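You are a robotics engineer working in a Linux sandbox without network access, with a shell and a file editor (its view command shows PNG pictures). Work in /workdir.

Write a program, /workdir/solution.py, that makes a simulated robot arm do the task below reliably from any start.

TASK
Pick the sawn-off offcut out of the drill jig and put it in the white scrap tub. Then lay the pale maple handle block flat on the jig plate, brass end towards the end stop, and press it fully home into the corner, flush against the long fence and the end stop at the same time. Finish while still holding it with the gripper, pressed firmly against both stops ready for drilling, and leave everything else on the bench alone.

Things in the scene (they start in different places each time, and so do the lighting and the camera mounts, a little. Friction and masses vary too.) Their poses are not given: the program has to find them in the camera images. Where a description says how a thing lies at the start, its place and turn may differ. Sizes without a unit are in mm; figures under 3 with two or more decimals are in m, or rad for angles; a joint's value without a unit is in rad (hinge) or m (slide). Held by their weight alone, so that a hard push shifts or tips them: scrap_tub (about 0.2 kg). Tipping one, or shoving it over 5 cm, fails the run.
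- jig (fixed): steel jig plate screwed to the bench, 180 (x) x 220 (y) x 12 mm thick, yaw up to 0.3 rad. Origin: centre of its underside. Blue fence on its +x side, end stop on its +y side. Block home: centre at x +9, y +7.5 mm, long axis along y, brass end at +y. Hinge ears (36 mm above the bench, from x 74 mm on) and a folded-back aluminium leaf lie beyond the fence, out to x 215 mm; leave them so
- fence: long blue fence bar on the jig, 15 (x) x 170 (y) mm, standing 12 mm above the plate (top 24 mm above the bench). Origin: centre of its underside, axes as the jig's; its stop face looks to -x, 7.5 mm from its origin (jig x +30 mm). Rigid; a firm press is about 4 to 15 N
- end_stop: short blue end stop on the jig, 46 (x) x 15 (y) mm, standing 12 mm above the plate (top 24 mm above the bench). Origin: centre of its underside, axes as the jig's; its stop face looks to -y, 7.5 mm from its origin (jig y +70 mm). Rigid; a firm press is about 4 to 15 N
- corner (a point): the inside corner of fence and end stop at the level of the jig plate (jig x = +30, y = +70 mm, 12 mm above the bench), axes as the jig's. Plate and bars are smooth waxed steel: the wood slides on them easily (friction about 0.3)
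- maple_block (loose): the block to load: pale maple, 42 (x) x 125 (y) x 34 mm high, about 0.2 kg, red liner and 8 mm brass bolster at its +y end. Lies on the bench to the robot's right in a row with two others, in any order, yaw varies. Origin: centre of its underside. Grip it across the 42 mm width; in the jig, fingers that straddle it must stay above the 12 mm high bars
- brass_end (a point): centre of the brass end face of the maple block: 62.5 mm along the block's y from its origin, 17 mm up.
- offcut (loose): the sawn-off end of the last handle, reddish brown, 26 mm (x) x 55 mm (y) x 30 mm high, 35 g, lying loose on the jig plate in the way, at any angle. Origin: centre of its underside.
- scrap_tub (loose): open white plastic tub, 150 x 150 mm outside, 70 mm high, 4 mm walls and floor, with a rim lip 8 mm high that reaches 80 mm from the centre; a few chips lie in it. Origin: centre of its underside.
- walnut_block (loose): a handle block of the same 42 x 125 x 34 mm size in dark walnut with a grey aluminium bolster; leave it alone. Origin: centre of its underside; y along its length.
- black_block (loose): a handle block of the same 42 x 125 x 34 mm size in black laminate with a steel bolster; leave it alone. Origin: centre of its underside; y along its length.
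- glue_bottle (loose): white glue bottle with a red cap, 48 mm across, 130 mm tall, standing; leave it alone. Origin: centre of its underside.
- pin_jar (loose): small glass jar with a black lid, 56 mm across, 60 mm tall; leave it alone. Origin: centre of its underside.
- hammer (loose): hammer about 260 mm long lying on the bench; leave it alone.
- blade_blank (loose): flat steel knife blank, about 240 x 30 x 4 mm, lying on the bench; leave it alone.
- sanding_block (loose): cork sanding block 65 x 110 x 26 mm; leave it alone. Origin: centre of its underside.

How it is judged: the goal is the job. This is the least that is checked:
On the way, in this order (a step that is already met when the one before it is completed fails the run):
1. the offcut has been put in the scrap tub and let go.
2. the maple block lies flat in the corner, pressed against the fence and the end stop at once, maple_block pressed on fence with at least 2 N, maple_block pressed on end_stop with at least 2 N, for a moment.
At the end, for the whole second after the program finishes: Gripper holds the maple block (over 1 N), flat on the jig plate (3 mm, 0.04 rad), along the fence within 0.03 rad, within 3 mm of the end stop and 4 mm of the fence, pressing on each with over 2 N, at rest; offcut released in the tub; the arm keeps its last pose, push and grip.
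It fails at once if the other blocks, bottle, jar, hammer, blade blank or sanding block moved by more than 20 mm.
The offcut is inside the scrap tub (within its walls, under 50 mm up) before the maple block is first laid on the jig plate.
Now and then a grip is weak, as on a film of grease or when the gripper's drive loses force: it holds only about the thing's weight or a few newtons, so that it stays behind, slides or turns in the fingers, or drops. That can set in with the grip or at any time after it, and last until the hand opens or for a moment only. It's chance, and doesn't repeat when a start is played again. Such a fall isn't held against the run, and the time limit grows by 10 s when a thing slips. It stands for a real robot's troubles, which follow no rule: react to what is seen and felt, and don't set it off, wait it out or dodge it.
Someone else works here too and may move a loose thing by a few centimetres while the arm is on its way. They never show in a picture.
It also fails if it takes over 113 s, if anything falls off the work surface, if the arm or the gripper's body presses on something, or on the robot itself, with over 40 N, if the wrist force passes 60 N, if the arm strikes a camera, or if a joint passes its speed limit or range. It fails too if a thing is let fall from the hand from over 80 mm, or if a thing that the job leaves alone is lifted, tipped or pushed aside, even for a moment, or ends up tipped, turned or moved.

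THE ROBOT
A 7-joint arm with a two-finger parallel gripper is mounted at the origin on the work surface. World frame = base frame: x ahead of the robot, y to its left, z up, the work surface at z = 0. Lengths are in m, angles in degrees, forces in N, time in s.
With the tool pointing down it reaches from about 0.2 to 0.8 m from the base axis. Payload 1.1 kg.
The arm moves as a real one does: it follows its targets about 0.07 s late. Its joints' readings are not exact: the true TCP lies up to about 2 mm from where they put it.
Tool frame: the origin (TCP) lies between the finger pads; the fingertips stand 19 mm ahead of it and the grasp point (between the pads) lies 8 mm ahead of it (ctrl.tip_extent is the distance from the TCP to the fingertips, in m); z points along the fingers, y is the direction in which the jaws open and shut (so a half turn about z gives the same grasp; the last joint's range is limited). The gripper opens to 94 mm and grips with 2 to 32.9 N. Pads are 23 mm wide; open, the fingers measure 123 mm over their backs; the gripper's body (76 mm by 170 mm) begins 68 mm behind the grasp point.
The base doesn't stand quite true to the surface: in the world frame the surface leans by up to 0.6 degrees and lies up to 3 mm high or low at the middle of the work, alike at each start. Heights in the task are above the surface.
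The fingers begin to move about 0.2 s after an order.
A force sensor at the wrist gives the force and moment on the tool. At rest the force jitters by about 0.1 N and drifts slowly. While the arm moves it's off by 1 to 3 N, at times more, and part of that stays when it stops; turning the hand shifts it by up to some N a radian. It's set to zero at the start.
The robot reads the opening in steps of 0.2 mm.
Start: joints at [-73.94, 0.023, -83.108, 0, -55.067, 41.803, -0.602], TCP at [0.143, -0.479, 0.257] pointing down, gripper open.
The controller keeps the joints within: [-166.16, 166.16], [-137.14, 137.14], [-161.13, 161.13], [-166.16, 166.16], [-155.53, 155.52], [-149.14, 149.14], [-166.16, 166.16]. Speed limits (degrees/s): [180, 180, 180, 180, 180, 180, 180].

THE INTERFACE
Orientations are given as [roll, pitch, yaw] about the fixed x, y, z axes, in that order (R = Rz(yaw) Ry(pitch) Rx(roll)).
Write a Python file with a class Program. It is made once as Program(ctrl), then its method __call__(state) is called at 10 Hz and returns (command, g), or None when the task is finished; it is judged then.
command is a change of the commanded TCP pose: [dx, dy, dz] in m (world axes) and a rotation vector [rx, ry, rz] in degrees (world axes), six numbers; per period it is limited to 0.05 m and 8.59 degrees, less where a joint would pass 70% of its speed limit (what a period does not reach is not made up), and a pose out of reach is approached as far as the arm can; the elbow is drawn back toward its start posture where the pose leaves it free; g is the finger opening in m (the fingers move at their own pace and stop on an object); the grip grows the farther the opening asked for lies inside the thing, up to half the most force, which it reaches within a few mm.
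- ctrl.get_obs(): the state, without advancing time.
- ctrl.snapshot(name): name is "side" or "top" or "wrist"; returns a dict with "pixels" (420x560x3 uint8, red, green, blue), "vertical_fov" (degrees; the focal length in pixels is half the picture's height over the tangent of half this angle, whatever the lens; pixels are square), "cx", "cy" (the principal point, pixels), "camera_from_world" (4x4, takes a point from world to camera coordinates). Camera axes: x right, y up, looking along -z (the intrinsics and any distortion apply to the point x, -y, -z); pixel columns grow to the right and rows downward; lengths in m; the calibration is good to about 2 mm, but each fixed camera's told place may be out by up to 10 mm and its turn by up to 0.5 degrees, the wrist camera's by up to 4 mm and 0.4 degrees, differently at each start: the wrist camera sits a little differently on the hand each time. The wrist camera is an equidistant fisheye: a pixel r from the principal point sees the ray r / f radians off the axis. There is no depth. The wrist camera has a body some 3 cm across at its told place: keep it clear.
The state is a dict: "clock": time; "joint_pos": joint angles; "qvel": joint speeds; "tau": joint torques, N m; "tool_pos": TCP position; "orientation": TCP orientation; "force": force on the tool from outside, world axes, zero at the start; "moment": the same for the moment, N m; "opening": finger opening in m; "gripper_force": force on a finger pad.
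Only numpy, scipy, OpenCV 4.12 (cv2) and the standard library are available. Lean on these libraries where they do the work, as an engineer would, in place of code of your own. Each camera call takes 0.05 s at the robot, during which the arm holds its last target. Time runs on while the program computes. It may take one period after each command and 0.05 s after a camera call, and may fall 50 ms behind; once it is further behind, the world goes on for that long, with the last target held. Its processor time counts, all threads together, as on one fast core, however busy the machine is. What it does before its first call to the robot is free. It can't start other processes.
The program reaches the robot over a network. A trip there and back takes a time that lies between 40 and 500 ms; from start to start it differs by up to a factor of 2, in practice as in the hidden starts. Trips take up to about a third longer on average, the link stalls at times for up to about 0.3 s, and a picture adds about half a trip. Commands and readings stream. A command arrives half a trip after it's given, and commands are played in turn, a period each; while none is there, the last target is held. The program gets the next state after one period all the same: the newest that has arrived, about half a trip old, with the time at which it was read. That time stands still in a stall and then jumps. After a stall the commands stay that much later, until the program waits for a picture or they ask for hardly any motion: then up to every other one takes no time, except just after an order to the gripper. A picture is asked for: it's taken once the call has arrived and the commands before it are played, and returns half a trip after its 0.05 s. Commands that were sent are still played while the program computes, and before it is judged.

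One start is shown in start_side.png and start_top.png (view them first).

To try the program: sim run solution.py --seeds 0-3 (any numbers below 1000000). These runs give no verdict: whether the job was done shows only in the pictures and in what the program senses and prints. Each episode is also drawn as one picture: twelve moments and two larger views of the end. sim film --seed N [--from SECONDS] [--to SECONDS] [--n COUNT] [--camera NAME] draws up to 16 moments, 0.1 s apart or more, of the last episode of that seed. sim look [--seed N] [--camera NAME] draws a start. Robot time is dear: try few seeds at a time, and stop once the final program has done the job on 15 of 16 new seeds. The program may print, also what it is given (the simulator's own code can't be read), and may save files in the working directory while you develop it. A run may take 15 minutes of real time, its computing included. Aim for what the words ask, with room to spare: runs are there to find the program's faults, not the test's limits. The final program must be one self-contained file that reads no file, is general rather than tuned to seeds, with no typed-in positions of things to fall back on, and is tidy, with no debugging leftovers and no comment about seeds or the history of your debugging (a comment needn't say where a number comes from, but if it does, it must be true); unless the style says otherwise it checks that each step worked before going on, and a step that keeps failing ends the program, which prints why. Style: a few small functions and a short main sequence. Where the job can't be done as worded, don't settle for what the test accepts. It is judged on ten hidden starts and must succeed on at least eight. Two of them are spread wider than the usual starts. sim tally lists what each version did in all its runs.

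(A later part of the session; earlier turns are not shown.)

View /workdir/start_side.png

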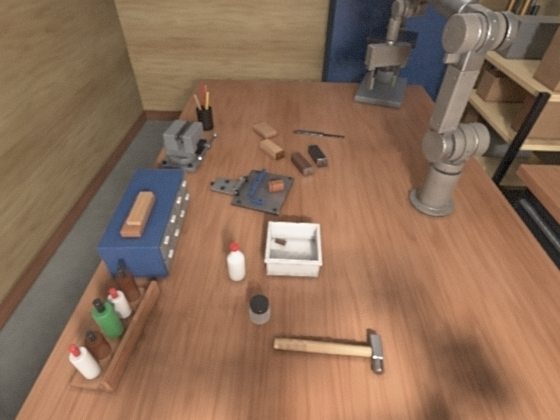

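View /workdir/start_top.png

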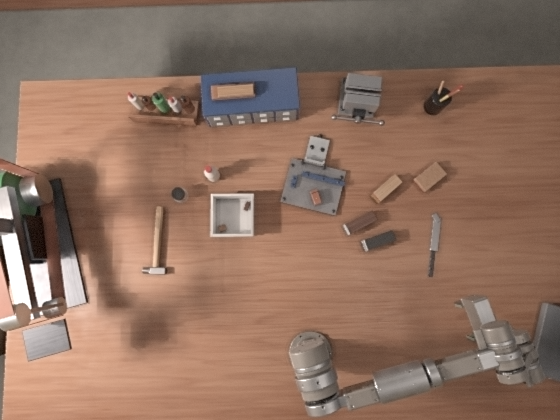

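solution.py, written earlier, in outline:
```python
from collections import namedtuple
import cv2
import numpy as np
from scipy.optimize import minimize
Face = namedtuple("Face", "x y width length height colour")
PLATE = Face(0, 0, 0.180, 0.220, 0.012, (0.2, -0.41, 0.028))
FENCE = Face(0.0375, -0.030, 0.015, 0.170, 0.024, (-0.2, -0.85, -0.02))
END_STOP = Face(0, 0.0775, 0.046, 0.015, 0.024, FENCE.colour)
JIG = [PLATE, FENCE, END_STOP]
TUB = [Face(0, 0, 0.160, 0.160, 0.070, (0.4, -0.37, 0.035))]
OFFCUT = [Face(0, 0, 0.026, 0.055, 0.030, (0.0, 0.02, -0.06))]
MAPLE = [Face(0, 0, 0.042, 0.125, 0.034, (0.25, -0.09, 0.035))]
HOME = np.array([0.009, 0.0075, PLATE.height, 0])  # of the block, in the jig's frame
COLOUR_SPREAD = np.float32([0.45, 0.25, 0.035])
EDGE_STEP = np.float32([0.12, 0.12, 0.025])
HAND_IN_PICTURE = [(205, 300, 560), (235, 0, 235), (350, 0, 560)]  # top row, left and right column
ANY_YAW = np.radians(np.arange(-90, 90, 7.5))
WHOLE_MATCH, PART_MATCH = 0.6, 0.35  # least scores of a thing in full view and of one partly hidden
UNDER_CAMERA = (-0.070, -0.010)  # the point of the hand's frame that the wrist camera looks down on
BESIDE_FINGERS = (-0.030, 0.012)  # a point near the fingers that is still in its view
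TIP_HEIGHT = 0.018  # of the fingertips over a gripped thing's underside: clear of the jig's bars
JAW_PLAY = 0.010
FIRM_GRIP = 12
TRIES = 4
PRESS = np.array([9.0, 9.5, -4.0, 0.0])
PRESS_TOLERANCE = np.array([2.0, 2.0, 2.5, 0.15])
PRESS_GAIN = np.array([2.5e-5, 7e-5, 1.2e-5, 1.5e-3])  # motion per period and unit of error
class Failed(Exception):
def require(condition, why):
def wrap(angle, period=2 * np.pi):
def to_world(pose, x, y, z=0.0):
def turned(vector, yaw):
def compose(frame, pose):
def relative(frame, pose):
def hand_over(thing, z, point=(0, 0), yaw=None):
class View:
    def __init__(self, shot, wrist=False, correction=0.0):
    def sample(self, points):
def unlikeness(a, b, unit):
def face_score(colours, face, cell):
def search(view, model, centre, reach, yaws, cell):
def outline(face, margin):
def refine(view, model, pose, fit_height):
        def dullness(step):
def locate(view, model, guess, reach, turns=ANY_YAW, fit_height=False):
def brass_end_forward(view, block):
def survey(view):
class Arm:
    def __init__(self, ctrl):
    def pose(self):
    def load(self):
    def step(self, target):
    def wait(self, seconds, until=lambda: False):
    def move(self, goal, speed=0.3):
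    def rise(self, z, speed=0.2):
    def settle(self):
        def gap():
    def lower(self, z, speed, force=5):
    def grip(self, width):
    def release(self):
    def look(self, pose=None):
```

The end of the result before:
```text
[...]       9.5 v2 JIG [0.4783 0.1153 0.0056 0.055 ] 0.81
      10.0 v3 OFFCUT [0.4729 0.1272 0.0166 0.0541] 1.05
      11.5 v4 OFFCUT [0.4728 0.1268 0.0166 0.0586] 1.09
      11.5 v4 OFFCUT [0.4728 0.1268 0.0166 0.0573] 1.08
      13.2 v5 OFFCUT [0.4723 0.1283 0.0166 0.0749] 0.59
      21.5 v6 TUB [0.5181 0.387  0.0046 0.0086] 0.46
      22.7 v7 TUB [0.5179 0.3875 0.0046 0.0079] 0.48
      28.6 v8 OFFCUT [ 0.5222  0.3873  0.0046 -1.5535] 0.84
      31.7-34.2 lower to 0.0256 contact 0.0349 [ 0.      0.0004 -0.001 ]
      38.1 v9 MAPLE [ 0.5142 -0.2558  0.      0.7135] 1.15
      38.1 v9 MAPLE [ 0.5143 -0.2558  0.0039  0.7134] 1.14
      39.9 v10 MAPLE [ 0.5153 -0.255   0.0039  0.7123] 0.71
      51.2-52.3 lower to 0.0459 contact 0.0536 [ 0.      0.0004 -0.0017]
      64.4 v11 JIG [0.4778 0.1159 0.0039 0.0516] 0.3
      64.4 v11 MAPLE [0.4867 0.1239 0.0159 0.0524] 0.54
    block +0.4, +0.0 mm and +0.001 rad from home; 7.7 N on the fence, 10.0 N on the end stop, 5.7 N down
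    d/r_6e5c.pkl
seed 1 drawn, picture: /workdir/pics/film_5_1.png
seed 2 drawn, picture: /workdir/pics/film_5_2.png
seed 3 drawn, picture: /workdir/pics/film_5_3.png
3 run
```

```bash
cd /workdir; cat > show.py <<'E'
import sys,pickle
from solution import *
import solution
np.set_printoptions(precision=2,suppress=True,linewidth=200)
def draw(im,v,m,p,col):
  for f in m:
    P=to_world(p,*outline(f,0));q=(P-v.eye)@v.rotation.T;x,y,z=q[:,0],-q[:,1],-q[:,2];r=np.hypot(x,y);k=v.focal*(np.arctan2(r,z)/r if v.wrist else 1/z)
    for a,b in zip(v.centre[0]+k*x,v.centre[1]+k*y):
        if 0<=b<418 and 0<=a<558: im[round(b):round(b)+2,round(a):round(a)+2]=col
def load(n): return pickle.load(open(f'd/r_{n}.pkl','rb'))
if __name__=='__main__':
  I=[]
  for a in sys.argv[1:]:
    n,_,ix=a.partition(':');S,L,F=load(n)
    for i in ([int(k) for k in ix.split(',')] if ix else range(len(S))):
        sh,w,c,t=S[i];v=View(sh,w,c);im=sh['pixels'][:,:,::-1].copy()
        for k,m,p,sc in F:
            if k==i%len(S): draw(im,v,getattr(solution,m),p,(0,255,0))
        cv2.putText(im,f'{n} v{i} {t:.1f}',(5,410),0,.6,(0,255,255),2);I.append(im)
  c=min(4,len(I));I+=[I[0]*0]*(-len(I)%c)
  cv2.imwrite('m.png',np.vstack([np.hstack(I[r:r+c]) for r in range(0,len(I),c)]))
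E
python3 show.py 1dd6:5,6,7,10 f274:5,6,7,10 6e5c:5,6,8,11
cat > lg.py <<'E'
from show import *
S,L,F=load(sys.argv[1]);t0,t1=map(float,sys.argv[2:4]);j=[f for f in F if f[1]=='JIG'][2][2];last=None
for i,(n,t,o,st) in enumerate(L):
    if t0<=st['clock']<=t1 and i%int(sys.argv[4])==0:
        print(round(st['clock'],1),n[-3:],relative(j,t)*[1e3,1e3,1e3,57.3],relative(j,np.r_[st['tool_pos'],np.radians(st['orientation'][2]%360)])*[1e3,1e3,1e3,57.3],turned(np.r_[st['force'],st['moment'][2]],-j[3]),round(st['opening']*1e3,1),round(st['gripper_force'],1))
E
python3 lg.py f274 42 70 3
```

View /workdir/m.png

```text
42.8 ['pick', 'move', 'step'] [ -14.36 -217.35   65.41  120.05] [ -17.4  -201.88   72.63  120.03] [ 0.04 -0.28  0.04 -0.01] 52.1 0.0
43.1 ['pick', 'move', 'step'] [ -12.24 -231.96   58.09  120.05] [ -15.98 -205.54   73.54  120.17] [-0.45 -0.13  0.65 -0.  ] 52.1 0.0
43.4 ['settle', 'wait', 'step'] [ -12.05 -233.34   57.41  120.05] [ -13.3  -223.33   64.24  120.05] [ 0.38  0.62 -0.42  0.01] 52.1 0.0
43.7 ['_lower', 'lower', 'step'] [ -12.05 -233.34   55.41  120.05] [ -12.03 -233.97   58.11  120.  ] [ 0.14 -0.13 -0.13  0.01] 52.1 0.0
44.0 ['_lower', 'lower', 'step'] [ -12.05 -233.34   53.92  120.05] [ -11.92 -234.09   58.13  120.01] [ 0.24 -0.05  0.13  0.  ] 52.1 0.0
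44.3 ['_lower', 'lower', 'step'] [ -12.05 -233.34   52.42  120.05] [ -10.64 -234.25   56.42  120.01] [-0.02  0.03 -0.02 -0.  ] 52.1 0.0
44.6 ['_lower', 'lower', 'step'] [ -12.05 -233.34   51.88  120.05] [ -10.49 -234.29   56.09  120.01] [ 0.01 -0.18 -0.03 -0.  ] 52.1 0.0
44.9 ['_lower', 'lower', 'step'] [ -12.05 -233.34   50.18  120.05] [ -10.46 -234.28   54.18  120.01] [-0.45  0.25  0.19  0.  ] 52.1 0.0
45.2 ['_lower', 'lower', 'step'] [ -12.05 -233.34   48.77  120.05] [ -11.7  -234.13   52.77  120.01] [-0.06 -0.12  0.15 -0.  ] 52.1 0.0
45.5 ['_lower', 'lower', 'step'] [ -12.05 -233.34   46.03  120.05] [ -11.98 -234.08   50.03  120.01] [-0.26 -0.02 -0.38  0.  ] 52.1 0.0
45.8 ['_lower', 'lower', 'step'] [ -12.05 -233.34   45.34  120.05] [ -11.84 -234.11   49.34  120.01] [ 0.09 -0.18 -0.13 -0.  ] 52.1 0.0
46.1 ['_lower', 'lower', 'step'] [ -12.05 -233.34   42.21  120.05] [ -12.08 -234.06   46.21  120.01] [ 0.1  -0.37 -0.07 -0.01] 52.1 0.0
46.4 ['_lower', 'lower', 'step'] [ -12.05 -233.34   41.8   120.05] [ -11.39 -234.17   45.8   120.01] [ 0.32 -0.42 -0.09  0.  ] 52.1 0.0
46.7 ['_lower', 'lower', 'step'] [ -12.05 -233.34   38.57  120.05] [ -12.15 -234.05   42.57  120.01] [ 0.05 -0.12 -0.32  0.  ] 52.1 0.0
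47.0 ['_lower', 'lower', 'step'] [ -12.05 -233.34   37.41  120.05] [ -11.42 -234.16   41.38  120.01] [ 0.39 -0.68 -0.06 -0.01] 52.1 0.0
47.3 ['grip', 'wait', 'step'] [ -12.05 -233.34   37.41  120.05] [ -12.07 -234.06   39.04  120.01] [-0.04 -0.46 -0.33 -0.  ] 52.1 0.0
47.6 ['grip', 'wait', 'step'] [ -12.05 -233.34   37.41  120.05] [ -11.64 -234.12   38.45  120.01] [-0.05 -0.33  0.06 -0.  ] 52.1 0.0
47.9 ['grip', 'wait', 'step'] [ -12.05 -233.34   37.41  120.05] [ -11.64 -234.14   38.37  120.01] [-0.25 -0.51  0.17  0.  ] 42.0 16.4
48.2 ['rise', 'move', 'step'] [ -12.05 -233.34   49.27  120.05] [ -11.61 -233.78   38.39  120.05] [ 0.09 -1.74  3.27  0.  ] 42.0 16.4
48.5 ['rise', 'move', 'step'] [ -12.05 -233.34   74.32  120.05] [ -11.58 -233.52   38.37  120.08] [ 0.11 -1.61  3.1  -0.01] 42.0 16.4
48.8 ['rise', 'move', 'step'] [ -12.05 -233.34   96.74  120.05] [ -16.63 -232.76   50.04  120.08] [-0.35  0.53 -3.2   0.01] 42.0 16.4
49.1 ['lay', 'move', 'step'] [ -11.87 -230.74  102.41  119.71] [ -12.09 -233.37   82.92  120.08] [-0.97 -0.06 -1.97 -0.  ] 42.0 16.4
49.4 ['lay', 'move', 'step'] [  -9.58 -197.18  102.41  115.36] [ -11.71 -233.43  101.63  120.08] [ 0.08  0.13 -1.91 -0.  ] 42.0 16.4
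49.7 ['lay', 'move', 'step'] [  -5.63 -139.22  102.41  107.84] [ -10.9  -224.95  103.42  118.61] [-0.85  0.37 -2.81 -0.01] 42.0 16.4
50.0 ['lay', 'move', 'step'] [ -1.26 -75.16 102.41  99.53] [  -7.37 -182.06  104.71  113.02] [ 1.43 -1.55 -0.9   0.  ] 42.0 16.4
50.3 ['lay', 'move', 'step'] [  2.27 -23.3  102.41  92.8 ] [  -4.55 -120.33  108.65  105.05] [-0.15 -0.81 -0.71  0.01] 42.0 16.4
50.6 ['lay', 'move', 'step'] [  3.72  -1.95 102.41  90.03] [ -1.02 -58.15 108.6   97.09] [ 0.52 -0.11 -2.06  0.  ] 42.0 16.4
50.9 ['lay', 'move', 'step'] [ 3.72 -1.95 90.07 90.03] [  1.93 -13.51 108.56  91.49] [ 0.11  0.29 -2.75  0.  ] 42.0 16.4
51.2 ['lay', 'move', 'step'] [ 3.72 -1.95 69.5  90.03] [  3.62  -2.   104.63  90.07] [-0.3   0.   -1.98 -0.  ] 42.0 16.4
51.5 ['settle', 'wait', 'step'] [ 3.72 -1.95 63.41 90.03] [ 5.45 -1.57 86.54 90.06] [-0.18  0.02 -1.29 -0.  ] 42.0 16.4
51.8 ['settle', 'wait', 'step'] [ 3.72 -1.95 63.41 90.03] [ 3.69 -2.   66.01 90.05] [-0.1  -0.16 -2.49 -0.  ] 42.0 16.4
52.1 ['_lower', 'lower', 'step'] [ 3.72 -1.95 59.91 90.03] [ 3.77 -1.99 64.01 90.05] [ 0.03 -0.   -1.94  0.  ] 42.0 16.4
52.4 ['_lower', 'lower', 'step'] [ 3.72 -1.95 59.47 90.03] [ 4.46 -1.82 63.47 90.05] [ 0.02 -0.05 -2.28 -0.  ] 42.0 16.4
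52.7 ['_lower', 'lower', 'step'] [ 3.72 -1.95 56.47 90.03] [ 3.66 -2.01 60.57 90.05] [-0.04 -0.23 -2.05 -0.01] 42.0 16.4
53.0 ['_lower', 'lower', 'step'] [ 3.72 -1.95 54.98 90.03] [ 4.37 -1.83 58.98 90.05] [ 0.5  -0.28 -2.09 -0.  ] 42.0 16.4
53.3 ['_lower', 'lower', 'step'] [ 3.72 -1.95 52.76 90.03] [ 3.6  -2.02 56.86 90.06] [-0.06 -0.13 -2.1  -0.01] 42.0 16.4
53.6 ['_lower', 'lower', 'step'] [ 3.72 -1.95 52.41 90.03] [ 4.02 -1.93 54.4  90.05] [-0.12 -0.13 -2.95  0.01] 42.0 16.4
53.9 ['_lower', 'lower', 'step'] [ 3.72 -1.95 50.61 90.03] [ 3.6  -2.02 53.23 90.06] [-0.17 -0.03 -1.97  0.01] 42.0 16.4
54.2 ['_lower', 'lower', 'step'] [ 3.72 -1.95 49.28 90.03] [ 4.15 -1.9  53.28 90.05] [-0.46 -0.25 -1.85  0.  ] 42.0 16.4
54.5 ['_lower', 'lower', 'step'] [ 3.72 -1.95 47.48 90.03] [ 3.46 -2.06 50.52 90.06] [-0.38 -0.2  -2.08 -0.  ] 42.0 16.4
54.8 ['_lower', 'lower', 'step'] [ 3.72 -1.95 45.83 90.03] [ 3.93 -1.93 49.83 90.05] [-0.52 -0.14 -0.29 -0.01] 42.0 16.4
55.1 ['press', 'move', 'step'] [ 3.81 -1.82 49.75 90.03] [ 4.44 -1.82 49.73 90.06] [-2.9  -1.05  8.23 -0.01] 42.0 16.4
55.4 ['press', 'move', 'step'] [ 4.97 -0.23 49.75 90.03] [ 4.44 -1.84 49.72 90.05] [-4.18 -1.39 11.61 -0.01] 42.0 16.4
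55.7 ['press', 'move', 'step'] [ 6.98  2.53 49.75 90.03] [ 4.51 -1.82 49.72 90.03] [-3.05 -1.11 10.64  0.02] 42.0 16.4
56.0 ['press', 'move', 'step'] [ 9.19  5.57 49.75 90.03] [ 4.75 -1.76 49.74 89.9 ] [-3.45 -1.21 12.36  0.04] 42.0 16.4
56.3 ['press', 'move', 'step'] [10.98  8.04 49.75 90.03] [ 6.46 -1.34 49.76 89.66] [-4.49 -1.41 13.    0.01] 42.0 16.4
56.6 ['press', 'move', 'step'] [11.72  9.05 49.75 90.03] [ 9.39 -0.52 49.72 89.49] [-4.04 -2.2  12.9  -0.03] 42.0 16.4
56.9 ['load_block', 'press', 'step'] [12.17 10.37 50.13 90.03] [10.94  0.46 49.72 89.5 ] [-4.43 -4.75 13.5  -0.01] 42.0 16.4
57.2 ['load_block', 'press', 'step'] [12.51 11.28 50.56 90.03] [11.04  0.65 49.68 89.56] [-5.35 -6.03 13.04  0.17] 42.0 16.5
57.5 ['load_block', 'press', 'step'] [12.8  11.93 50.98 90.06] [11.07  1.46 49.64 89.59] [-5.58 -6.05 13.03  0.2 ] 42.0 16.5
57.8 ['load_block', 'press', 'step'] [13.08 12.65 51.37 90.11] [11.09  2.26 49.65 89.6 ] [-5.79 -5.96 12.14  0.18] 42.0 16.5
58.1 ['load_block', 'press', 'step'] [13.35 13.43 51.73 90.15] [11.15  2.92 49.66 89.64] [-5.84 -5.69 11.05  0.18] 42.0 16.5
58.4 ['load_block', 'press', 'step'] [13.61 14.27 52.05 90.2 ] [11.2   3.69 49.68 89.69] [-5.78 -5.33 10.18  0.16] 42.0 16.5
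58.7 ['load_block', 'press', 'step'] [13.9  15.18 52.35 90.24] [11.26  4.5  49.69 89.74] [-5.52 -4.58  9.4   0.16] 42.0 16.5
59.0 ['load_block', 'press', 'step'] [14.18 16.06 52.61 90.25] [11.31  4.91 49.71 89.76] [-5.56 -6.68  8.92  0.15] 42.0 16.5
59.3 ['load_block', 'press', 'step'] [14.44 16.41 52.87 90.28] [11.36  4.96 49.75 89.77] [-6.09 -8.03  8.86  0.17] 42.0 16.5
59.6 ['load_block', 'press', 'step'] [14.68 16.41 53.12 90.32] [11.36  4.98 49.73 89.78] [-6.46 -9.29  8.81  0.2 ] 42.0 16.5
59.9 ['load_block', 'press', 'step'] [14.89 16.41 53.37 90.38] [11.41  4.98 49.76 89.79] [-6.71 -9.62  8.59  0.21] 42.0 16.5
60.2 ['load_block', 'press', 'step'] [15.09 16.41 53.61 90.43] [11.42  5.   49.76 89.79] [-6.82 -9.66  7.95  0.22] 42.0 16.5
60.5 ['load_block', 'press', 'step'] [15.27 16.41 53.83 90.49] [11.43  4.99 49.78 89.79] [-6.98 -9.76  7.58  0.24] 42.0 16.5
60.8 ['load_block', 'press', 'step'] [15.45 16.41 54.03 90.55] [11.45  5.   49.78 89.81] [-6.98 -9.86  7.05  0.2 ] 42.0 16.5
61.1 ['load_block', 'press', 'step'] [15.62 16.41 54.22 90.6 ] [11.48  5.01 49.81 89.85] [-7.15 -9.77  6.59  0.16] 42.0 16.5
61.4 ['load_block', 'press', 'step'] [15.79 16.41 54.39 90.61] [11.52  5.02 49.82 89.89] [-7.09 -9.87  6.31  0.1 ] 42.0 16.5
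61.7 ['load_block', 'press', 'step'] [15.96 16.41 54.54 90.61] [11.52  5.04 49.81 89.91] [-7.19 -9.82  5.86  0.05] 42.0 16.4
62.0 ['load_block', 'press', 'step'] [16.07 16.41 54.69 90.61] [11.55  5.03 49.84 89.91] [-7.44 -9.84  5.67  0.06] 42.0 16.4
62.3 ['load_block', 'press', 'step'] [16.07 16.41 54.83 90.61] [11.56  5.03 49.87 89.92] [-7.54 -9.77  5.64  0.05] 42.0 16.4
62.6 ['load_block', 'press', 'step'] [16.07 16.41 54.97 90.61] [11.55  5.04 49.85 89.92] [-7.42 -9.78  5.25  0.05] 42.0 16.4
62.9 ['load_block', 'press', 'step'] [16.12 16.41 55.09 90.61] [11.57  5.04 49.86 89.92] [-7.19 -9.81  5.16  0.06] 42.0 16.4
63.2 ['load_block', 'press', 'step'] [16.28 16.41 55.21 90.61] [11.56  5.03 49.86 89.92] [-7.15 -9.78  5.11  0.06] 42.0 16.4
63.5 ['load_block', 'press', 'step'] [16.45 16.41 55.33 90.61] [11.56  5.04 49.86 89.92] [-6.81 -9.76  4.9   0.06] 42.0 16.4
63.8 ['load_block', 'press', 'step'] [16.65 16.41 55.37 90.61] [11.57  5.07 49.93 89.92] [-6.59 -9.29  2.17  0.06] 42.0 16.4
64.1 ['load_block', 'press', 'step'] [16.84 16.41 55.37 90.61] [11.59  5.06 49.93 89.92] [-7.59 -9.63  4.07  0.07] 42.0 16.4
64.4 ['load_block', 'press', 'step'] [16.84 16.41 55.4  90.61] [11.6   5.06 49.94 89.93] [-8.12 -9.72  4.48  0.04] 42.0 16.4
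64.7 ['load_block', 'press', 'step'] [16.84 16.41 55.5  90.61] [11.62  5.08 49.96 89.93] [-8.32 -9.79  4.72  0.04] 42.0 16.4
65.0 ['load_block', 'press', 'step'] [16.84 16.41 55.61 90.61] [11.62  5.06 49.95 89.93] [-8.4  -9.71  4.69  0.04] 42.0 16.4
65.3 ['load_block', 'press', 'step'] [16.84 16.41 55.71 90.61] [11.62  5.06 49.95 89.93] [-8.39 -9.76  4.58  0.05] 42.0 16.4
65.6 ['load_block', 'press', 'step'] [16.84 16.41 55.82 90.61] [11.61  5.08 49.95 89.93] [-8.36 -9.8   4.67  0.04] 42.0 16.4
65.9 ['load_block', 'press', 'step'] [16.84 16.41 55.92 90.61] [11.62  5.08 49.95 89.93] [-8.26 -9.74  4.72  0.05] 42.0 16.4
66.2 ['load_block', 'press', 'step'] [16.84 16.41 56.03 90.61] [11.61  5.08 49.96 89.93] [-7.71 -9.62  4.15  0.04] 42.0 16.4
66.5 ['load_block', 'press', 'step'] [16.84 16.41 56.06 90.61] [11.62  5.07 49.95 89.93] [-7.6  -9.72  4.14  0.05] 42.0 16.4
66.8 ['load_block', 'press', 'step'] [16.84 16.41 56.06 90.61] [11.61  5.07 49.94 89.93] [-7.55 -9.47  4.12  0.04] 42.0 16.4
67.1 ['load_block', 'press', 'step'] [16.84 16.41 56.06 90.61] [11.62  5.07 49.94 89.93] [-7.57 -9.59  4.22  0.06] 42.0 16.4
```

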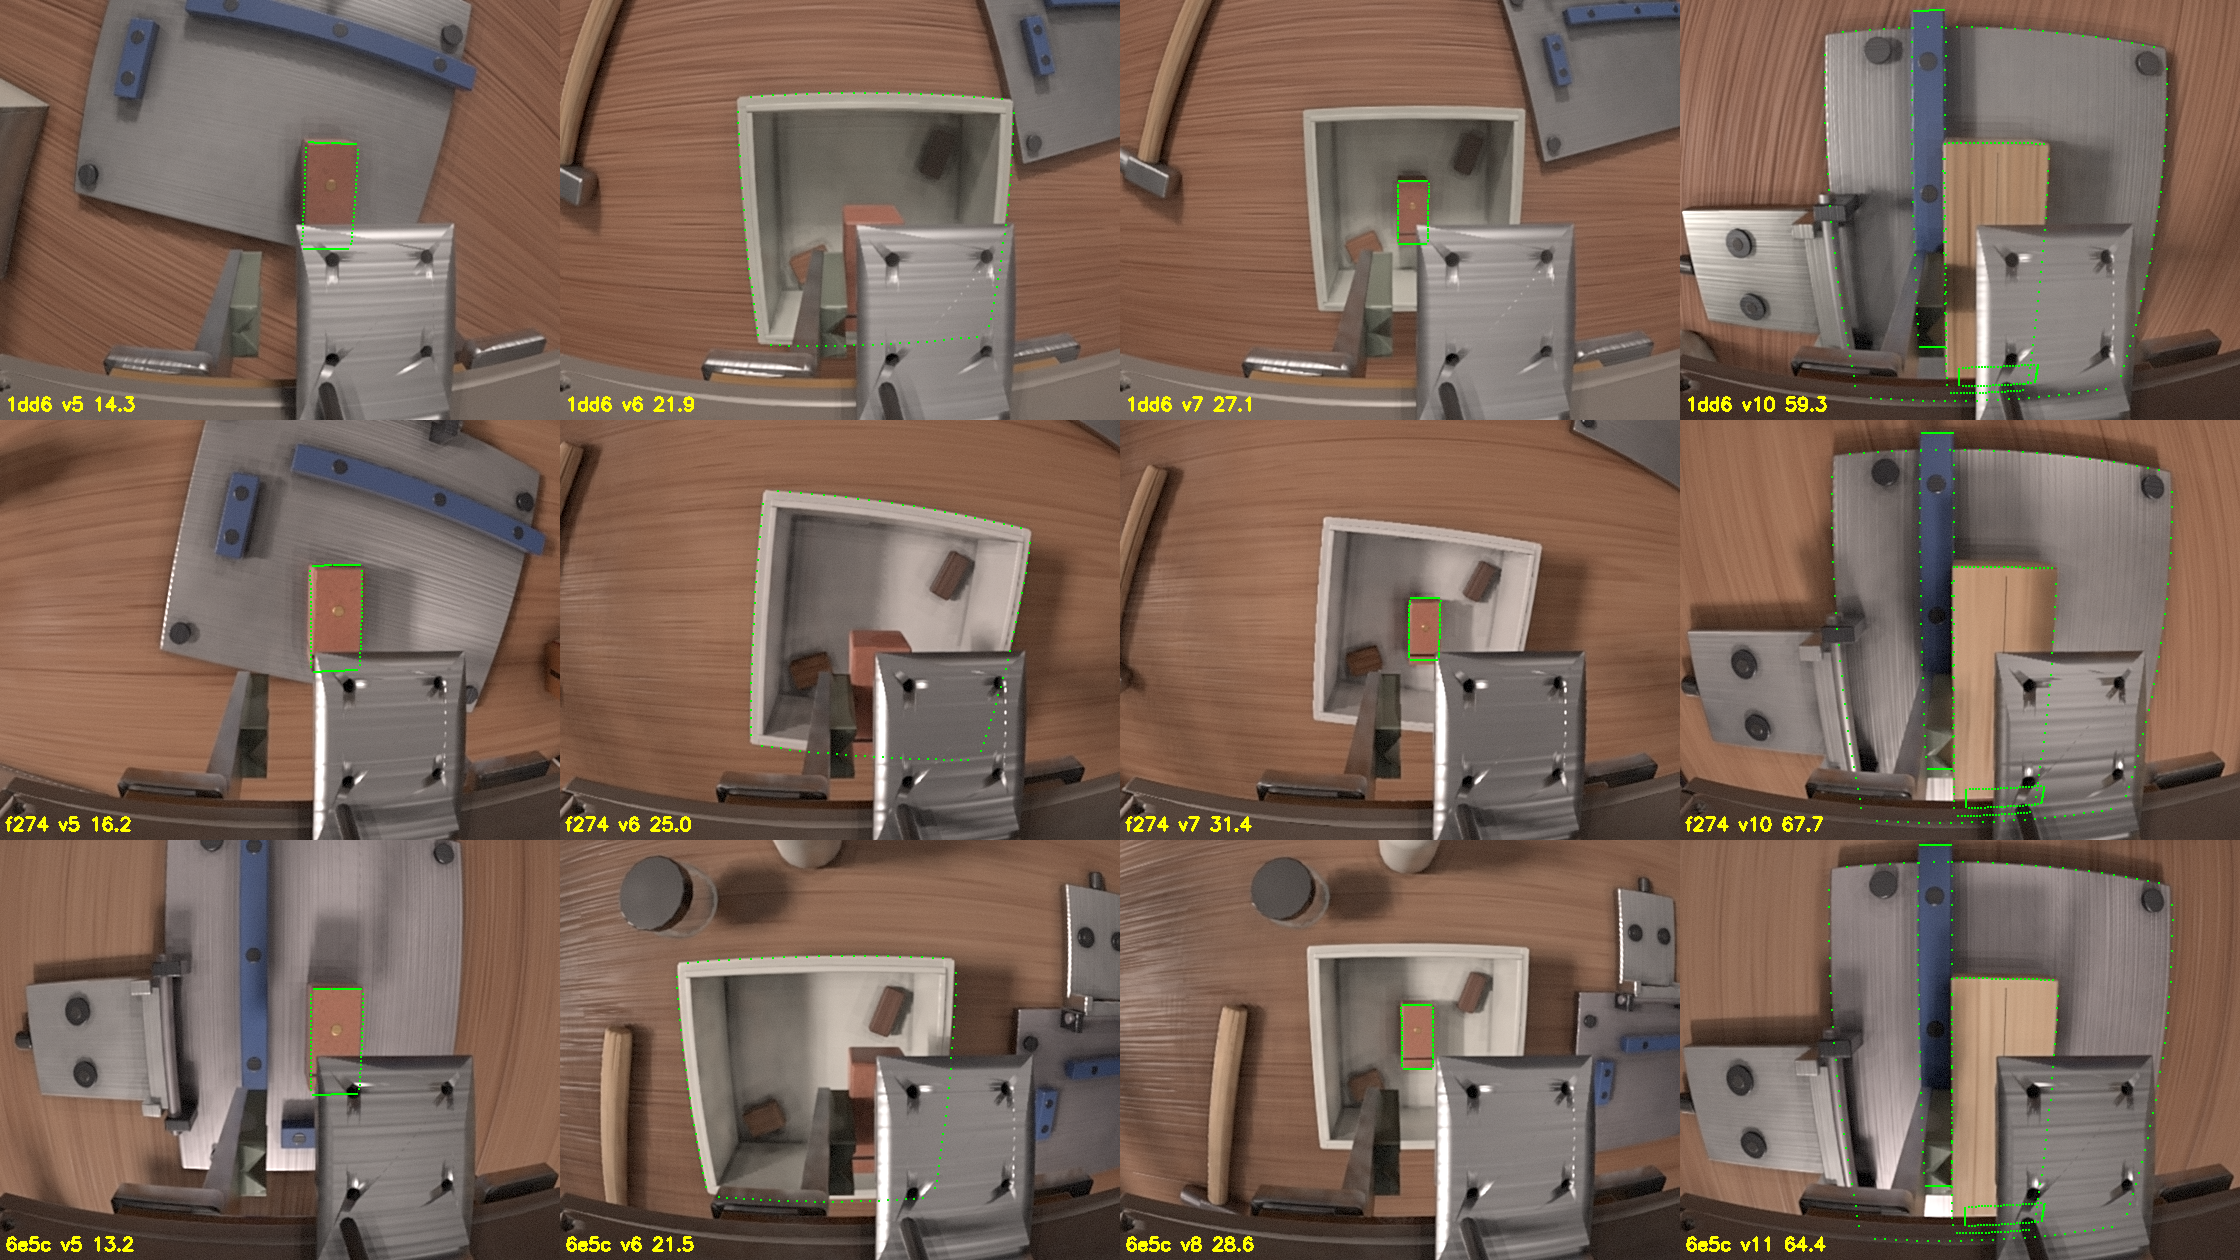

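```bash
cd /workdir; python3 lg.py 1dd6 48.5 60 4;echo; python3 lg.py 6e5c 51.5 65 4; python3 - <<'E'
from show import *
for n,i in (('1dd6',6),('f274',6),('6e5c',6),('1dd6',7),('f274',7),('6e5c',8)):
    S,L,F=load(n);v=View(*S[i][:3]);t=[f for f in F if f[1]=='TUB'][-1][2]
    print(n,i,[round(float(locate(v,OFFCUT,compose(t,[a,b,0,0]),.02)[1]),2) for a,b in((.04,-.04),(-.04,.04),(.15,0))])
for n,i in (('1dd6',8),('f274',8),('6e5c',9)):
    S,L,F=load(n);v=View(*S[i][:3]);b=[f for f in F if f[1]=='MAPLE' and f[0]==i][-1][2]
    x, y = np.meshgrid(np.linspace(-0.014, 0.014, 9), np.linspace(0.046, 0.060, 15))
    print([np.nan_to_num(-v.sample(to_world(b, x, end * y, MAPLE[0].height))[..., 2]).mean(1).max() for end in (1, -1)], 'offcut decoy',locate(v,OFFCUT,b,.22)[1],'maple decoy',[locate(v,MAPLE,compose(b,[s*.12,0,0,0]),.08)[1] for s in (1,-1)])
E
```

```text
48.6 ['_lower', 'lower', 'step'] [-0.83 -1.08 48.9  90.04] [-0.38 -1.39 52.36 90.09] [ 0.16 -0.22 -1.67 -0.01] 42.0 16.4
49.0 ['_lower', 'lower', 'step'] [-0.83 -1.08 46.5  90.04] [-0.85 -1.4  49.8  90.09] [-0.73 -0.34  2.17  0.01] 42.0 16.4
49.4 ['press', 'move', 'step'] [-0.1  -0.06 49.78 90.04] [-0.87 -1.41 49.73 90.09] [-4.34 -0.44 12.54  0.01] 42.0 16.5
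49.8 ['press', 'move', 'step'] [ 2.42  3.4  49.78 90.04] [-0.78 -1.39 49.75 90.05] [-3.03 -0.48 11.43  0.09] 42.0 16.5
50.2 ['press', 'move', 'step'] [ 5.31  7.37 49.78 90.04] [ 0.29 -1.26 49.76 89.66] [-4.18 -2.63 14.92  0.01] 42.0 16.5
50.6 ['press', 'move', 'step'] [ 7.07  9.8  49.78 90.04] [ 4.46  2.04 49.68 89.59] [-1.47 -4.21 13.69  0.  ] 42.0 16.5
51.0 ['load_block', 'press', 'step'] [ 7.73 11.07 50.19 90.04] [ 6.13  4.2  49.67 89.59] [-1.53 -3.73 12.86  0.  ] 42.0 16.5
51.4 ['load_block', 'press', 'step'] [ 8.51 12.64 50.68 90.04] [ 6.66  5.48 49.67 89.6 ] [-1.47 -4.08 10.81  0.04] 42.0 16.5
51.8 ['load_block', 'press', 'step'] [ 9.2  13.9  51.11 90.04] [ 6.69  5.88 49.67 89.61] [-3.07 -6.34 10.52  0.06] 42.0 16.4
52.2 ['load_block', 'press', 'step'] [ 9.75 14.26 51.52 90.04] [ 6.74  5.92 49.68 89.62] [-4.01 -8.53  9.61  0.11] 42.0 16.4
52.6 ['load_block', 'press', 'step'] [10.22 14.26 51.91 90.04] [ 6.78  5.95 49.69 89.62] [-4.75 -9.1   9.55  0.12] 42.0 16.4
53.0 ['load_block', 'press', 'step'] [10.63 14.26 52.28 90.04] [ 6.82  5.95 49.73 89.62] [-5.27 -8.93  9.08  0.1 ] 42.0 16.4
53.4 ['load_block', 'press', 'step'] [11.01 14.26 52.62 90.04] [ 6.84  5.96 49.73 89.62] [-5.57 -9.05  8.36  0.11] 42.0 16.4
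53.8 ['load_block', 'press', 'step'] [11.35 14.26 52.93 90.04] [ 6.86  5.95 49.75 89.62] [-6.06 -8.91  7.68  0.11] 42.0 16.4
54.2 ['load_block', 'press', 'step'] [11.64 14.26 53.22 90.04] [ 6.89  5.95 49.79 89.62] [-6.18 -8.95  7.19  0.12] 42.0 16.4
54.6 ['load_block', 'press', 'step'] [11.92 14.26 53.47 90.04] [ 6.92  5.96 49.81 89.61] [-6.66 -9.05  6.47  0.1 ] 42.0 16.4
55.0 ['load_block', 'press', 'step'] [12.16 14.26 53.7  90.04] [ 6.94  5.97 49.81 89.61] [-6.63 -9.01  5.94  0.1 ] 42.0 16.4
55.4 ['load_block', 'press', 'step'] [12.39 14.26 53.9  90.04] [ 6.97  5.96 49.85 89.61] [-6.99 -8.89  5.71  0.1 ] 42.0 16.4
55.8 ['load_block', 'press', 'step'] [12.6  14.26 54.09 90.04] [ 6.98  5.96 49.86 89.61] [-7.11 -8.92  5.23  0.12] 42.0 16.4
56.2 ['load_block', 'press', 'step'] [12.65 14.26 54.25 90.04] [ 6.98  5.97 49.86 89.61] [-7.25 -8.88  4.96  0.11] 42.0 16.4
56.6 ['load_block', 'press', 'step'] [12.65 14.26 54.41 90.04] [ 7.    5.96 49.86 89.61] [-7.05 -8.89  4.72  0.11] 42.0 16.4
57.0 ['load_block', 'press', 'step'] [12.81 14.26 54.56 90.04] [ 7.    5.95 49.87 89.61] [-7.03 -8.81  4.65  0.1 ] 42.0 16.4
57.4 ['load_block', 'press', 'step'] [13.03 14.26 54.7  90.04] [ 6.99  5.97 49.88 89.61] [-6.63 -8.76  4.36  0.1 ] 42.0 16.4
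57.8 ['load_block', 'press', 'step'] [13.28 14.26 54.7  90.04] [ 7.01  5.97 49.95 89.61] [-6.65 -8.19  3.44  0.11] 42.0 16.5
58.2 ['load_block', 'press', 'step'] [13.39 14.26 54.7  90.04] [ 7.04  5.99 49.97 89.62] [-7.13 -8.06  3.49  0.11] 42.0 16.4
58.6 ['load_block', 'press', 'step'] [13.39 14.26 54.7  90.04] [ 7.04  5.99 49.96 89.62] [-7.56 -8.09  4.11  0.11] 42.0 16.4
59.4 [] [13.39 14.26 54.7  90.04] [ 7.05  6.   49.96 89.62] [-7.55 -8.02  4.03  0.12] 42.0 16.4

51.8 ['_lower', 'lower', 'step'] [ 1.59  0.52 46.17 90.01] [ 1.39  0.22 49.31 90.05] [ 0.12 -0.18 -2.72 -0.  ] 42.0 16.4
52.2 ['_lower', 'lower', 'step'] [ 1.59  0.52 48.   90.01] [ 1.99  0.32 48.   90.04] [-1.15 -0.34  3.18 -0.02] 42.0 16.4
52.6 ['press', 'move', 'step'] [ 2.84  2.24 48.   90.01] [ 2.24  0.35 47.94 90.04] [-4.   -0.54 13.55 -0.01] 42.0 16.5
53.0 ['press', 'move', 'step'] [ 5.59  6.02 48.   90.01] [ 2.38  0.36 47.94 89.94] [-1.32 -0.36 11.34  0.09] 42.0 16.5
53.4 ['press', 'move', 'step'] [ 8.34  9.8  48.   90.01] [ 3.98  0.84 47.89 89.56] [-3.27 -2.87 13.81 -0.  ] 42.0 16.5
53.8 ['press', 'move', 'step'] [ 9.59 11.52 48.   90.01] [ 7.45  4.39 47.86 89.53] [-1.77 -4.1  12.86  0.01] 42.0 16.5
54.2 ['load_block', 'press', 'step'] [10.31 13.23 48.54 90.01] [ 8.96  6.4  47.85 89.54] [-1.79 -3.71 13.06  0.01] 42.0 16.5
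54.6 ['load_block', 'press', 'step'] [11.03 14.8  49.08 90.01] [ 9.07  7.4  47.86 89.56] [-2.47 -5.29 12.19  0.07] 42.0 16.4
55.0 ['load_block', 'press', 'step'] [11.67 15.75 49.59 90.01] [ 9.15  7.47 47.89 89.57] [-3.6  -8.44 11.77  0.1 ] 42.0 16.4
55.4 ['load_block', 'press', 'step'] [12.2  15.75 50.07 90.01] [ 9.2   7.54 47.89 89.59] [ -4.14 -10.1   11.14   0.16] 42.0 16.4
55.8 ['load_block', 'press', 'step'] [12.68 15.75 50.52 90.07] [ 9.25  7.54 47.92 89.6 ] [ -4.68 -10.34   9.9    0.21] 42.0 16.4
56.2 ['load_block', 'press', 'step'] [13.13 15.75 50.9  90.14] [ 9.31  7.55 47.96 89.6 ] [ -5.01 -10.52   8.94   0.23] 42.0 16.4
56.6 ['load_block', 'press', 'step'] [13.53 15.75 51.25 90.22] [ 9.36  7.55 47.99 89.6 ] [ -5.23 -10.56   7.9    0.25] 42.0 16.4
57.0 ['load_block', 'press', 'step'] [13.93 15.75 51.55 90.3 ] [ 9.41  7.59 47.98 89.68] [ -5.31 -10.67   7.21   0.22] 42.0 16.4
57.4 ['load_block', 'press', 'step'] [14.31 15.75 51.82 90.37] [ 9.5   7.6  48.02 89.76] [ -5.53 -10.47   6.59   0.19] 42.0 16.4
57.8 ['load_block', 'press', 'step'] [14.66 15.75 52.06 90.42] [ 9.55  7.6  48.03 89.81] [ -5.8  -10.66   6.21   0.12] 42.0 16.4
58.2 ['load_block', 'press', 'step'] [14.99 15.75 52.29 90.42] [ 9.59  7.61 48.05 89.84] [ -6.34 -10.71   6.13   0.07] 42.0 16.4
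58.6 ['load_block', 'press', 'step'] [15.26 15.75 52.51 90.42] [ 9.61  7.62 48.07 89.84] [ -6.7  -10.77   5.62   0.06] 42.0 16.4
59.0 ['load_block', 'press', 'step'] [15.5  15.75 52.71 90.42] [ 9.64  7.61 48.1  89.85] [ -6.98 -10.8    5.37   0.05] 42.0 16.4
59.4 ['load_block', 'press', 'step'] [15.66 15.75 52.89 90.42] [ 9.64  7.62 48.1  89.85] [ -7.35 -10.9    4.89   0.06] 42.0 16.4
59.8 ['load_block', 'press', 'step'] [15.81 15.75 53.04 90.42] [ 9.67  7.63 48.12 89.85] [ -7.18 -10.82   4.54   0.05] 42.0 16.4
60.2 ['load_block', 'press', 'step'] [16.02 15.75 53.19 90.42] [ 9.66  7.63 48.12 89.85] [ -6.52 -10.75   3.95   0.06] 42.0 16.4
60.6 ['load_block', 'press', 'step'] [16.27 15.75 53.25 90.42] [ 9.69  7.65 48.19 89.85] [ -6.88 -10.43   3.23   0.06] 42.0 16.4
61.0 ['load_block', 'press', 'step'] [16.5  15.75 53.25 90.42] [ 9.7   7.64 48.19 89.85] [ -7.39 -10.5    4.02   0.07] 42.0 16.4
61.4 ['load_block', 'press', 'step'] [16.5  15.75 53.38 90.42] [ 9.71  7.65 48.2  89.86] [ -7.8  -10.57   4.6    0.03] 42.0 16.4
61.8 ['load_block', 'press', 'step'] [16.5  15.75 53.52 90.42] [ 9.72  7.65 48.2  89.86] [ -7.06 -10.43   3.91   0.04] 42.0 16.4
62.2 ['load_block', 'press', 'step'] [16.7  15.75 53.61 90.42] [ 9.72  7.64 48.21 89.86] [ -7.13 -10.36   3.92   0.04] 42.0 16.4
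62.6 ['load_block', 'press', 'step'] [16.9  15.75 53.74 90.42] [ 9.71  7.64 48.2  89.86] [ -7.21 -10.54   3.95   0.04] 42.0 16.4
63.0 ['load_block', 'press', 'step'] [17.12 15.75 53.77 90.42] [ 9.74  7.66 48.25 89.86] [ -7.7  -10.28   2.47   0.04] 42.0 16.4
63.4 ['load_block', 'press', 'step'] [17.12 15.75 53.77 90.42] [ 9.75  7.66 48.27 89.86] [ -8.3  -10.43   3.64   0.05] 42.0 16.4
63.8 ['load_block', 'press', 'step'] [17.12 15.75 53.77 90.42] [ 9.76  7.65 48.26 89.86] [ -7.85 -10.17   3.09   0.05] 42.0 16.4
1dd6 6 [0.28, 0.39, 0.13]
f274 6 [0.29, 0.24, 0.04]
6e5c 6 [0.38, 0.17, 0.21]
1dd6 7 [0.31, 0.19, 0.07]
f274 7 [0.38, 0.3, 0.05]
6e5c 8 [0.42, 0.25, 0.18]
[np.float32(0.10177973), np.float32(-0.054957286)] offcut decoy 0.39372182 maple decoy [np.float32(0.31190497), np.float32(0.20281339)]
[np.float32(0.12970906), np.float32(-0.030602243)] offcut decoy 0.47695524 maple decoy [np.float32(0.32513106), np.float32(0.6607997)]
[np.float32(0.12088438), np.float32(-0.04180334)] offcut decoy 0.4227538 maple decoy [np.float32(0.49228695), np.float32(0.66955537)]
```

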